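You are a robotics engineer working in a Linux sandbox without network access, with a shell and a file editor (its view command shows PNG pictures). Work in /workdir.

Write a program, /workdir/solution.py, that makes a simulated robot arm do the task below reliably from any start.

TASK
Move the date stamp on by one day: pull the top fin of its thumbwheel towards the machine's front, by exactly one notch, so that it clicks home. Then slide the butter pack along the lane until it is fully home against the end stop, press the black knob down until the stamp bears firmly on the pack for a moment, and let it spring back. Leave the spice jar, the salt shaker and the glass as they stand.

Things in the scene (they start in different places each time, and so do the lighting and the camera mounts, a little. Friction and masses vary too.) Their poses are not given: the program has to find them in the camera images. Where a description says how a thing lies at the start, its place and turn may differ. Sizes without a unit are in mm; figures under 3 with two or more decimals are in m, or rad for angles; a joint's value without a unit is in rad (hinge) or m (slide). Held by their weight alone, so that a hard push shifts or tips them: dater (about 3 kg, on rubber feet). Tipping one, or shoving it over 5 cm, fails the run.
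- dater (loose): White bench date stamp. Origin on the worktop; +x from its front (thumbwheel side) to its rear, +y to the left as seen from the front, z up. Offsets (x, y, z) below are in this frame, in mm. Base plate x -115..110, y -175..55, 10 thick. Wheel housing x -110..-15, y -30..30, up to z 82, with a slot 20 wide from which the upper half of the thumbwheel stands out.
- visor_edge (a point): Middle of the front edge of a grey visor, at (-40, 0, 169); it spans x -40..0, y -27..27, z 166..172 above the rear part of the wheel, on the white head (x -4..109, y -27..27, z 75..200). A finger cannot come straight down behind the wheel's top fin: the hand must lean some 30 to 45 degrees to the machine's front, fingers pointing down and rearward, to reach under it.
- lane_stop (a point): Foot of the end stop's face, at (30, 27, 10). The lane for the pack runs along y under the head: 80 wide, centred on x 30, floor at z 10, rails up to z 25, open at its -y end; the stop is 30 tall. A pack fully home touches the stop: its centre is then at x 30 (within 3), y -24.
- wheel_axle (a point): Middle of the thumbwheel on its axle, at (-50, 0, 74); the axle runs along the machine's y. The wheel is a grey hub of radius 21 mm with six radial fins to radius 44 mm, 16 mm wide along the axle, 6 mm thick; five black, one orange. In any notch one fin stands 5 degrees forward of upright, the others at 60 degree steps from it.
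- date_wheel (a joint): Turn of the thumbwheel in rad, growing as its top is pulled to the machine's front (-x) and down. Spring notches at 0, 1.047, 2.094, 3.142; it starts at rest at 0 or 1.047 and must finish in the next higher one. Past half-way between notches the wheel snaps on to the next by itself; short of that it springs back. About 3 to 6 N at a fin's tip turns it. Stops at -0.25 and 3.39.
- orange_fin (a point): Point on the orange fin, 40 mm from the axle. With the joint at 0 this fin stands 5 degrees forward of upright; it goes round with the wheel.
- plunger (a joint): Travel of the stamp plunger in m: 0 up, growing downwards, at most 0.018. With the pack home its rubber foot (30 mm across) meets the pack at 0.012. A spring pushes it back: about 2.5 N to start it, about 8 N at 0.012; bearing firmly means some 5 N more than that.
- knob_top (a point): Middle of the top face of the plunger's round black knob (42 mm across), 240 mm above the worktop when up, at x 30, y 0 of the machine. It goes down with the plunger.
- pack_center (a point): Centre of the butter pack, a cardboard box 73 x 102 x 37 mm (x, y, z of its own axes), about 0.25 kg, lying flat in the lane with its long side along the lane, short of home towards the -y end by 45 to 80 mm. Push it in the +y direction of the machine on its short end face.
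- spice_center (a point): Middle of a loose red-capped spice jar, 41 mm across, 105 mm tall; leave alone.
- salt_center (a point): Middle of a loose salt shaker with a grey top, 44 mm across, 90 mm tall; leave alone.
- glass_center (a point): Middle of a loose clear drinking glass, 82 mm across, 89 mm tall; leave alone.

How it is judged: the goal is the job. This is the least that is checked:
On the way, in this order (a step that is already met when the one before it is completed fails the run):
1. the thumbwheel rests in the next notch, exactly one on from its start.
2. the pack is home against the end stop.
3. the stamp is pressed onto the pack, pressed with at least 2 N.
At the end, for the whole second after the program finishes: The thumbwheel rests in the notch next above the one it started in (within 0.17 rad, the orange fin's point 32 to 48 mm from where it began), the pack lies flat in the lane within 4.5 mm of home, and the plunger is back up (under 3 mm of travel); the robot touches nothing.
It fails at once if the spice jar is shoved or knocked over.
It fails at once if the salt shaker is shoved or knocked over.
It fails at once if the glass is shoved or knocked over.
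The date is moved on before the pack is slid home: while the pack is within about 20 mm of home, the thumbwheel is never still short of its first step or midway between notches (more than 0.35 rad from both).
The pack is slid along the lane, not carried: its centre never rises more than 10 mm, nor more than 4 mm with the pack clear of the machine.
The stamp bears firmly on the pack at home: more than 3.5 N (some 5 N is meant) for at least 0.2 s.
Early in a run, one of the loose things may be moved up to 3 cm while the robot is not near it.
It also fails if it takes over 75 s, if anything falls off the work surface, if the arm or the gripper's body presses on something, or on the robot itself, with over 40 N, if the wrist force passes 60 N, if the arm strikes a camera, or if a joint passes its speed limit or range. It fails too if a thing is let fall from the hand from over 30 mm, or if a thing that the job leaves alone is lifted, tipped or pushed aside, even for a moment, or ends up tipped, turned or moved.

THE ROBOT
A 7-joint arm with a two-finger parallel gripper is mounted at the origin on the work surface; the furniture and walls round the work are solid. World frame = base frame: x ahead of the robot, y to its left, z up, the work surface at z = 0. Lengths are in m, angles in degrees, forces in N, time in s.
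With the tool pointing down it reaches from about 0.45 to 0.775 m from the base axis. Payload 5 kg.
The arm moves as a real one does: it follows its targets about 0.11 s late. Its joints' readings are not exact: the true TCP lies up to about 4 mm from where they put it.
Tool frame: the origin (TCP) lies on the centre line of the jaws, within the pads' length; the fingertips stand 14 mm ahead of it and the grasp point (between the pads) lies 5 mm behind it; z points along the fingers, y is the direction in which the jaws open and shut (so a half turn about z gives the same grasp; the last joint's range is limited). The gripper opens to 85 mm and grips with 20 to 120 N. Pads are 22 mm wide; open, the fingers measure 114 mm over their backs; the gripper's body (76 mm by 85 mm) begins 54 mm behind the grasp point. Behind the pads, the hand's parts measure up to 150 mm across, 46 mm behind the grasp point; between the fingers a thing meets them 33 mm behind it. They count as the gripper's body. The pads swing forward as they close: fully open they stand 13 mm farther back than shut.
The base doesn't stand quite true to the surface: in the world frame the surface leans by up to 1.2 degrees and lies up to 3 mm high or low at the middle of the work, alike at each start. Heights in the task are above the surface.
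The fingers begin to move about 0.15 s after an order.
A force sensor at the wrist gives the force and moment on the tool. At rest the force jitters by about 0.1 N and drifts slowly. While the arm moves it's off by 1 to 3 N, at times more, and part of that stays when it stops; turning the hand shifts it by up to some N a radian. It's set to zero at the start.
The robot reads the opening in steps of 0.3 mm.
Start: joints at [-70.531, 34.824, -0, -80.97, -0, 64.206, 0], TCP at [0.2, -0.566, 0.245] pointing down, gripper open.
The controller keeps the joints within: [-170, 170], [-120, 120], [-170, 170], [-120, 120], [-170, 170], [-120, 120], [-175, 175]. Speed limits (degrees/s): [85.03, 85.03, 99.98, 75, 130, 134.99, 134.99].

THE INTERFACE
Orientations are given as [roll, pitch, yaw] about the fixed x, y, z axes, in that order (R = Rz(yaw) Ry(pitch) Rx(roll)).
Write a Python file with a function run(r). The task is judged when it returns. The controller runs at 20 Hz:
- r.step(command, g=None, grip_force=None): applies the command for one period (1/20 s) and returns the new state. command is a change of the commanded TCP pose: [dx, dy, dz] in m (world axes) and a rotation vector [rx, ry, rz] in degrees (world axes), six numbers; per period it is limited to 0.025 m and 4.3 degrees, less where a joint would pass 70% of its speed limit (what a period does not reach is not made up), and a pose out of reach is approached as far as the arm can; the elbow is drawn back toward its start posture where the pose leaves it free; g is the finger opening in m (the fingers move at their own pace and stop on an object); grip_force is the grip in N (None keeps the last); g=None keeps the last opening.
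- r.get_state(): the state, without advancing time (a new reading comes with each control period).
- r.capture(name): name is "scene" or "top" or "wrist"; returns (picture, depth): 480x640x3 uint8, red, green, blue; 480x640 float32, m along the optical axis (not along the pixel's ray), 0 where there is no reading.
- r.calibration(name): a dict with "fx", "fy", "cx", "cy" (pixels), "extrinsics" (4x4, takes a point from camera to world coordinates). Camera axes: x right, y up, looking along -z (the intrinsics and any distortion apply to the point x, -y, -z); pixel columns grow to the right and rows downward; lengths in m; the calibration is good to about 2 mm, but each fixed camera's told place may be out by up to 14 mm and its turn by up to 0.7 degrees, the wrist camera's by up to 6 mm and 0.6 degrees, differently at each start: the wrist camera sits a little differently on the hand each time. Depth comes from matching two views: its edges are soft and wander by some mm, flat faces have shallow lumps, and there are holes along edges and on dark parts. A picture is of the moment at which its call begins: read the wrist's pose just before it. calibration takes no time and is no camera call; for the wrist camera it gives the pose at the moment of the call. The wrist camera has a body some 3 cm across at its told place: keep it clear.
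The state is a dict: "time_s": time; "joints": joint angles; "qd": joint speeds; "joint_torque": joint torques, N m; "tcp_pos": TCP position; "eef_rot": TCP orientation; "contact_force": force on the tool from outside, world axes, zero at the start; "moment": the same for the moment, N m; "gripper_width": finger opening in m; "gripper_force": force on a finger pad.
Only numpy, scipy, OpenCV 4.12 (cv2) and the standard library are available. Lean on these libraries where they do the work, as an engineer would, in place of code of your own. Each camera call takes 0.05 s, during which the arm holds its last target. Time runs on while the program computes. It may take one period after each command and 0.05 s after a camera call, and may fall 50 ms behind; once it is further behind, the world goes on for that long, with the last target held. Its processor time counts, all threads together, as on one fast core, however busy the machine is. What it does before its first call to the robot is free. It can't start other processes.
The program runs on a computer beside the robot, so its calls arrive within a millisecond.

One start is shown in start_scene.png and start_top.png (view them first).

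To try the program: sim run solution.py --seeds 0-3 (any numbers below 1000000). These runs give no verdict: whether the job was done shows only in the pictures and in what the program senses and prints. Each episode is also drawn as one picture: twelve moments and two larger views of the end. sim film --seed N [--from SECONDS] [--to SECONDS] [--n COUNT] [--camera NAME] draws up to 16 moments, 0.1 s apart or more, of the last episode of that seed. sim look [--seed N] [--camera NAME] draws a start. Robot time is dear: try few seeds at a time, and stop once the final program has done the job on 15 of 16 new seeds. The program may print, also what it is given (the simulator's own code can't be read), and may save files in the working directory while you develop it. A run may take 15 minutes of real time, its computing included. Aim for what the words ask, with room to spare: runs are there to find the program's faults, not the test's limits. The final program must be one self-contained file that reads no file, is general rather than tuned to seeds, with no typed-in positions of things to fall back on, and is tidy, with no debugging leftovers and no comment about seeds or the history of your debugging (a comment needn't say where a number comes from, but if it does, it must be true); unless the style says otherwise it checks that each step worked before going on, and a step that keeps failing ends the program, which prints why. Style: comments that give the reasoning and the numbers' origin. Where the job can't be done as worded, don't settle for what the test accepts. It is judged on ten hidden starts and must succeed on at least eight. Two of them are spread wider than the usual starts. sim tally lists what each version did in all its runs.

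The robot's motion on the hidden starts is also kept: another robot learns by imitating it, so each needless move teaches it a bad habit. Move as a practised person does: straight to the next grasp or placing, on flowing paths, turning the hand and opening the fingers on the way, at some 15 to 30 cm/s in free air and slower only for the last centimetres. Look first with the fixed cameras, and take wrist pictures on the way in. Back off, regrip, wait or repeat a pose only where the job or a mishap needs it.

View /workdir/start_scene.png

View /workdir/start_top.png

```bash
cd /workdir; ls -la; sim --help; sim run --help; sim look --help; sim film --help; python3 -V; nproc
```

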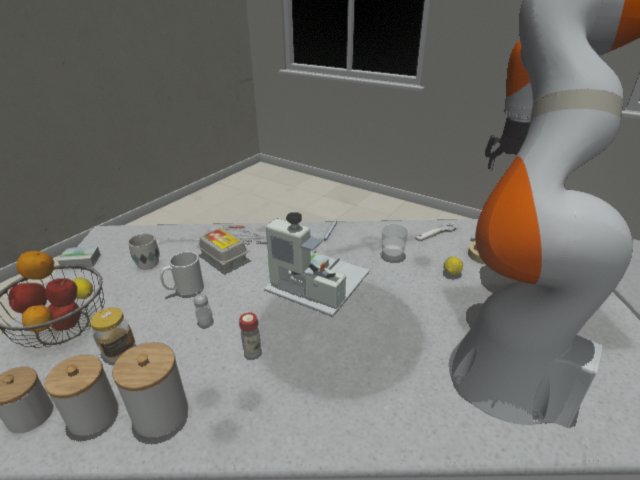

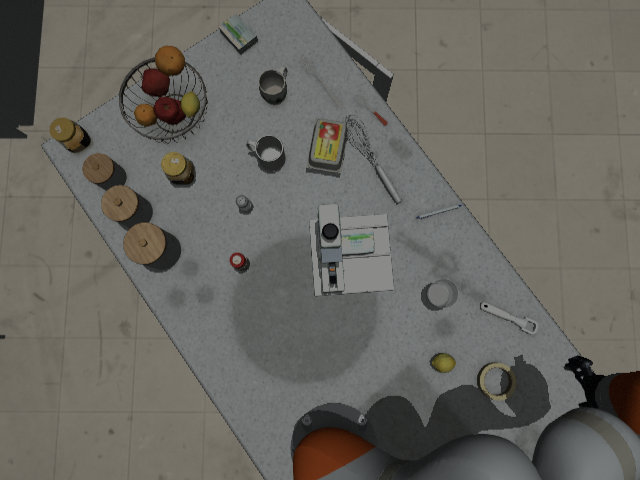

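```text
total 756
drwxr-xr-x  3 agent agent   4096 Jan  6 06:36 .
drwxr-xr-x 23 root  root    4096 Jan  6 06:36 ..
drwxr-xr-x  2 agent agent   4096 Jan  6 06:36 pics
-rw-r--r--  1 agent agent 377795 Jan  1  1970 start_scene.png
-rw-r--r--  1 agent agent 377620 Jan  1  1970 start_top.png
usage: sim [-h] {run,look,film,tally} ...

positional arguments:
  {run,look,film,tally}

options:
  -h, --help            show this help message and exit
usage: sim run [-h] [--seeds SEEDS] [--film] program

positional arguments:
  program

options:
  -h, --help     show this help message and exit
  --seeds SEEDS
  --film
usage: sim look [-h] [--seed SEED] [--camera CAMERA]

options:
  -h, --help       show this help message and exit
  --seed SEED
  --camera CAMERA
usage: sim film [-h] [--seed SEED] [--from START] [--to STOP] [--n N]
                [--camera CAMERA]

options:
  -h, --help       show this help message and exit
  --seed SEED
  --from START
  --to STOP
  --n N
  --camera CAMERA
Python 3.13.15
4
```

```bash
cd /workdir; mkdir -p data; cat > cap.py <<'E'
import numpy as np, pickle, time, os
def run(r):
    d={}
    d['state']=r.get_state()
    for n in ['scene','top','wrist']:
        d[n]=(r.calibration(n),)+tuple(r.capture(n))
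    k=len(os.listdir('/workdir/data'))
    print(d['state']); 
    for n in ['scene','top','wrist']: print(n,d[n][0])
    pickle.dump(d,open('/workdir/data/s%d_%d.pkl'%(k,os.getpid()),'wb'))
E
sim run cap.py --seeds 0-0; ls data pics; for s in 1 2 3 4; do sim look --seed $s --camera top; done
```

```text
seed 0: ran (1.45 s)
  peaks (forces smoothed over 0.04 s; joint_speed as a share of its limit): {'wrist_N': 0.03, 'joint_speed': 0.0}
  printed:
    {'time_s': 0.0, 'joints': array([-7.05328249e+01,  3.48234227e+01,  3.29775667e-03, -8.09697186e+01,
            1.50111513e-06,  6.42011889e+01,  3.25614854e-03]), 'qd': array([-0.05137038, -0.01695612, -0.03365644, -0.00090288, -0.00818941,
            0.04153491,  0.01374387]), 'joint_torque': array([ 7.56050725e-01, -5.85264495e+01, -5.02580235e-02,  2.38127789e+01,
           -6.04280485e-01,  2.07829883e-02,  2.87717851e-02]), 'tcp_pos': array([ 0.1999961 , -0.56570511,  0.24533532]), 'eef_rot': array([-1.79998115e+02, -5.66979569e-03, -7.05333747e+01]), 'contact_force': array([0., 0., 0.]), 'moment': array([-0.00136607, -0.00088362, -0.00205479]), 'gripper_force': 0.0, 'gripper_width': 0.08552599999999999}
    scene {'fx': 421.187285391347, 'fy': 421.187285391347, 'cx': 311.39526295287, 'cy': 249.7343718674837, 'extrinsics': array([[-0.83066172,  0.29490332, -0.47226385, -0.00808117],
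           [-0.5567223 , -0.45186125,  0.69705214,  0.7276297 ],
           [-0.00783474,  0.84193435,  0.5395231 ,  0.71821072],
           [ 0.        ,  0.        ,  0.        ,  1.        ]])}
    top {'fx': 509.35444173667196, 'fy': 509.35444173667196, 'cx': 329.4803409586115, 'cy': 250.2555721413585, 'extrinsics': array([[-0.00297107,  0.99443883, -0.10527384,  0.39299011],
           [-0.99994438, -0.00188907,  0.01037622,  0.04087164],
           [ 0.01011964,  0.10529882,  0.99438913,  1.46378261],
           [ 0.        ,  0.        ,  0.        ,  1.        ]])}
    wrist {'fx': 465.66599983876415, 'fy': 465.66599983876415, 'cx': 318.69788109335815, 'cy': 241.85218802557637, 'extrinsics': array([[-9.42779686e-01,  3.20069075e-01,  9.33929966e-02,
             2.29813768e-01],
           [-3.33416175e-01, -9.04748162e-01, -2.65074364e-01,
            -6.30114731e-01],
           [-3.44964395e-04, -2.81045461e-01,  9.59694394e-01,
             3.74333699e-01],
           [ 0.00000000e+00,  0.00000000e+00,  0.00000000e+00,
             1.00000000e+00]])}
1 run
data:
s0_858.pkl

pics:
picture: /workdir/pics/look_1.png
picture: /workdir/pics/look_2.png
picture: /workdir/pics/look_3.png
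picture: /workdir/pics/look_4.png
```

```bash
cd /workdir; python3 -c "
import cv2,numpy as np
im=[cv2.imread(f'pics/look_{i}.png') for i in (1,2,3,4)]
print(im[0].shape)
cv2.imwrite('pics/m.png',np.vstack([np.hstack(im[:2]),np.hstack(im[2:])]))
import pickle
d=pickle.load(open('data/s0_858.pkl','rb'))
rows=[]
for n in ['scene','top','wrist']:
    c,p,z=d[n]
    lo,hi=np.percentile(z[z>0],[2,80])
    v=cv2.applyColorMap(np.clip((z-lo)/(hi-lo)*255,0,255).astype('u1'),cv2.COLORMAP_TURBO);v[z==0]=0
    rows.append(np.hstack([p[...,::-1],v]))
cv2.imwrite('pics/d.png',np.vstack(rows))
"; ls pics; python3 -c "import matplotlib; print(matplotlib.__version__)"
```

View /workdir/pics/m.png

View /workdir/pics/d.png

```text
(480, 640, 3)
d.png
look_1.png
look_2.png
look_3.png
look_4.png
m.png
Traceback (most recent call last):
  File "<string>", line 1, in <module>
    import matplotlib; print(matplotlib.__version__)
    ^^^^^^^^^^^^^^^^^
ModuleNotFoundError: No module named 'matplotlib'
```

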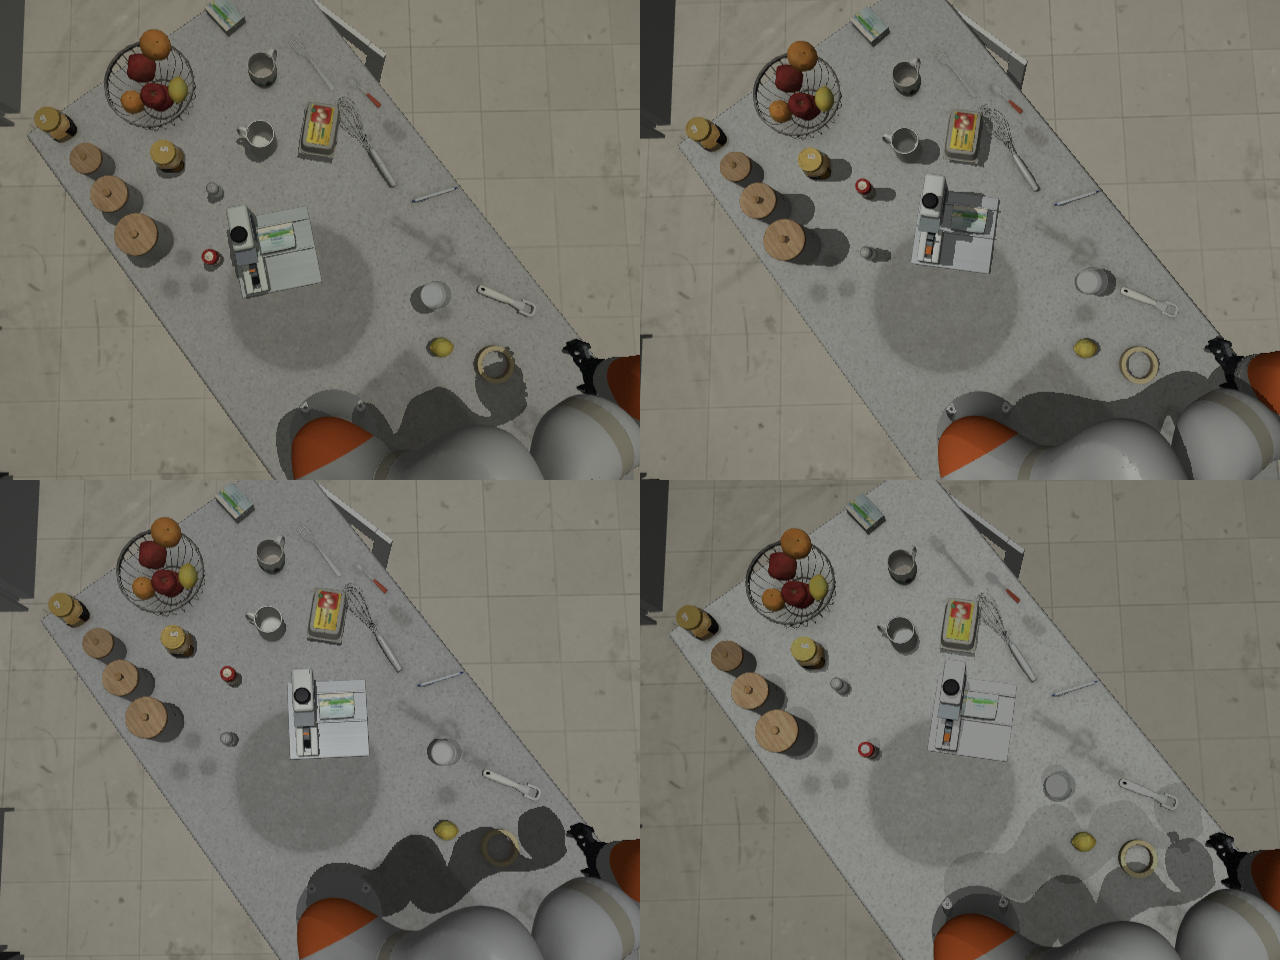

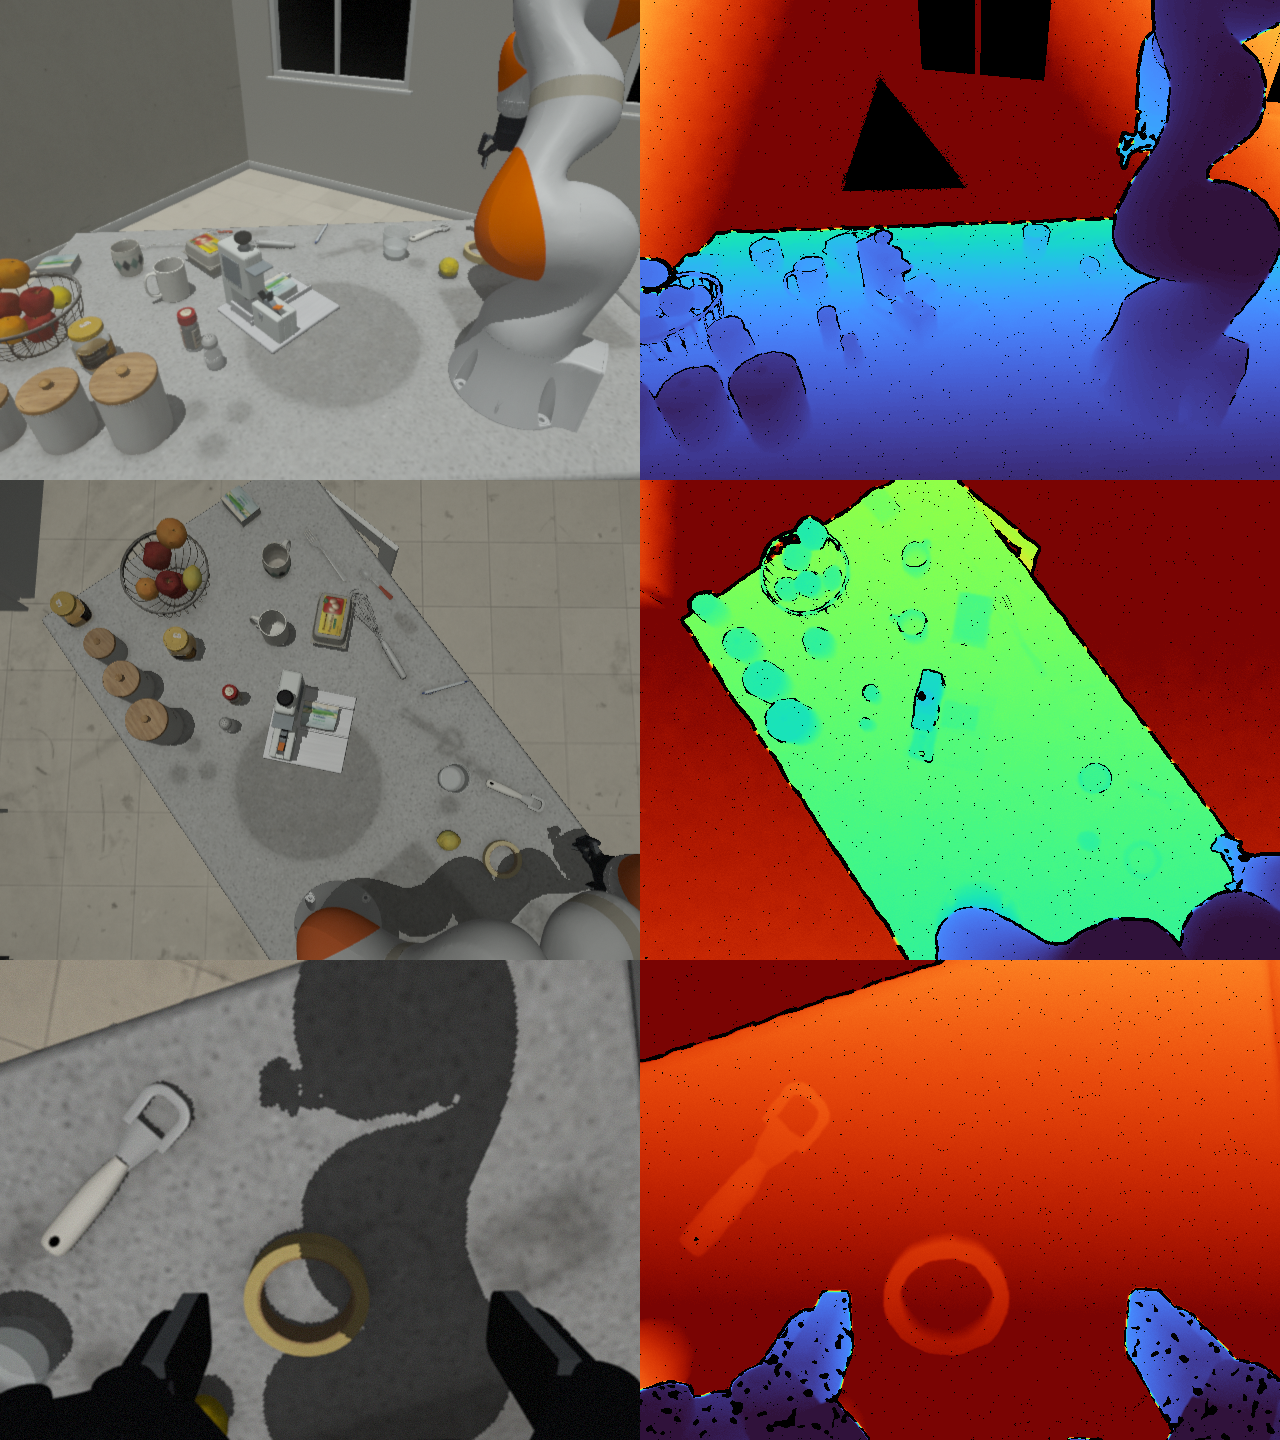

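```bash
cd /workdir; sed -i '/print/d' cap.py; sim run cap.py --seeds 1-7 | grep -v peaks; ls -tr data
cat > lib.py <<'E'
import numpy as np, cv2, pickle, glob, os
from scipy.spatial.transform import Rotation as Rot
def cloud(c,z):
    v,u=np.mgrid[:480,:640]
    p=np.stack([(u-c['cx'])/c['fx']*z,-(v-c['cy'])/c['fy']*z,-z],-1)
    T=c['extrinsics']; return p@T[:3,:3].T+T[:3,3]
def files(): return sorted(glob.glob('data/s*.pkl'),key=os.path.getmtime)
E
python3 -c "
from lib import *
ims=[]
for f in files():
    d=pickle.load(open(f,'rb'))
    c,p,z=d['top'];P=cloud(c,z)
    m=(z>0)&(P[...,2]>.18)&(P[...,2]<.23)&(P[...,0]>.35)&(P[...,0]<.9)&(abs(P[...,1])<.3)
    print(f,m.sum(),np.median(P[m],0))
    s=d['state'];R=Rot.from_euler('xyz',s['eef_rot'],degrees=True).as_matrix();T=d['wrist'][0]['extrinsics']
    print('  cam in tool',R.T@(T[:3,3]-s['tcp_pos']),Rot.from_matrix(R.T@T[:3,:3]).as_euler('xyz',degrees=True),d['wrist'][0]['fx'],d['wrist'][0]['cx'],d['wrist'][0]['cy'])
    ims.append(np.hstack([d['scene'][1][180:400,150:420,::-1],p[150:370,200:470,::-1]]))
cv2.imwrite('pics/m.png',np.vstack([np.hstack(ims[i:i+2]) for i in range(0,8,2)]))
"
```

View /workdir/pics/m.png

```text
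seed 1: ran (1.45 s)
seed 2: ran (1.45 s)
seed 3: ran (1.45 s)
seed 4: ran (1.45 s)
seed 5: ran (1.45 s)
seed 6: ran (1.45 s)
seed 7: ran (1.45 s)
7 run
s0_858.pkl
s1_962.pkl
s2_957.pkl
s3_959.pkl
s4_963.pkl
s5_991.pkl
s6_994.pkl
s7_997.pkl
data/s0_858.pkl 656 [0.62903021 0.12689146 0.19965777]
  cam in tool [ 0.07067743 -0.00665241 -0.12899116] [ 1.63671718e+02 -1.78811022e-02  8.99903710e+01] 465.66599983876415 318.69788109335815 241.85218802557637
data/s1_962.pkl 702 [0.55237846 0.23979175 0.19120444]
  cam in tool [ 0.07070403 -0.00664694 -0.12903239] [ 1.63681221e+02 -1.90104295e-02  8.99939316e+01] 465.66599983876415 318.69788109335815 241.85218802557637
data/s2_957.pkl 675 [0.66137207 0.10454802 0.2037439 ]
  cam in tool [ 0.07070327 -0.0066008  -0.12901874] [ 1.63681085e+02 -2.02876428e-02  8.99974372e+01] 465.66599983876415 318.69788109335815 241.85218802557637
data/s3_959.pkl 619 [0.61330923 0.07457828 0.19670303]
  cam in tool [ 0.07069266 -0.00664143 -0.12901601] [ 1.63678174e+02 -1.69071534e-02  8.99908393e+01] 465.66599983876415 318.69788109335815 241.85218802557637
data/s4_963.pkl 504 [0.63684547 0.04290486 0.1860498 ]
  cam in tool [ 0.07068022 -0.00663149 -0.1290065 ] [ 1.63676752e+02 -1.81895764e-02  8.99973311e+01] 465.66599983876415 318.69788109335815 241.85218802557637
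data/s5_991.pkl 591 [0.53707033 0.0801979  0.19276319]
  cam in tool [ 0.07070876 -0.00662319 -0.12901392] [ 1.63676772e+02 -1.81426036e-02  8.99977952e+01] 465.66599983876415 318.69788109335815 241.85218802557637
data/s6_994.pkl 653 [0.60602409 0.00439889 0.20166202]
  cam in tool [ 0.07070372 -0.00667874 -0.12900001] [ 1.63679319e+02 -2.16005819e-02  8.99925604e+01] 465.66599983876415 318.69788109335815 241.85218802557637
data/s7_997.pkl 734 [0.64403255 0.1869476  0.19381168]
  cam in tool [ 0.07070524 -0.00666714 -0.12904361] [ 1.63680531e+02 -1.87803916e-02  8.99915835e+01] 465.66599983876415 318.69788109335815 241.85218802557637
```

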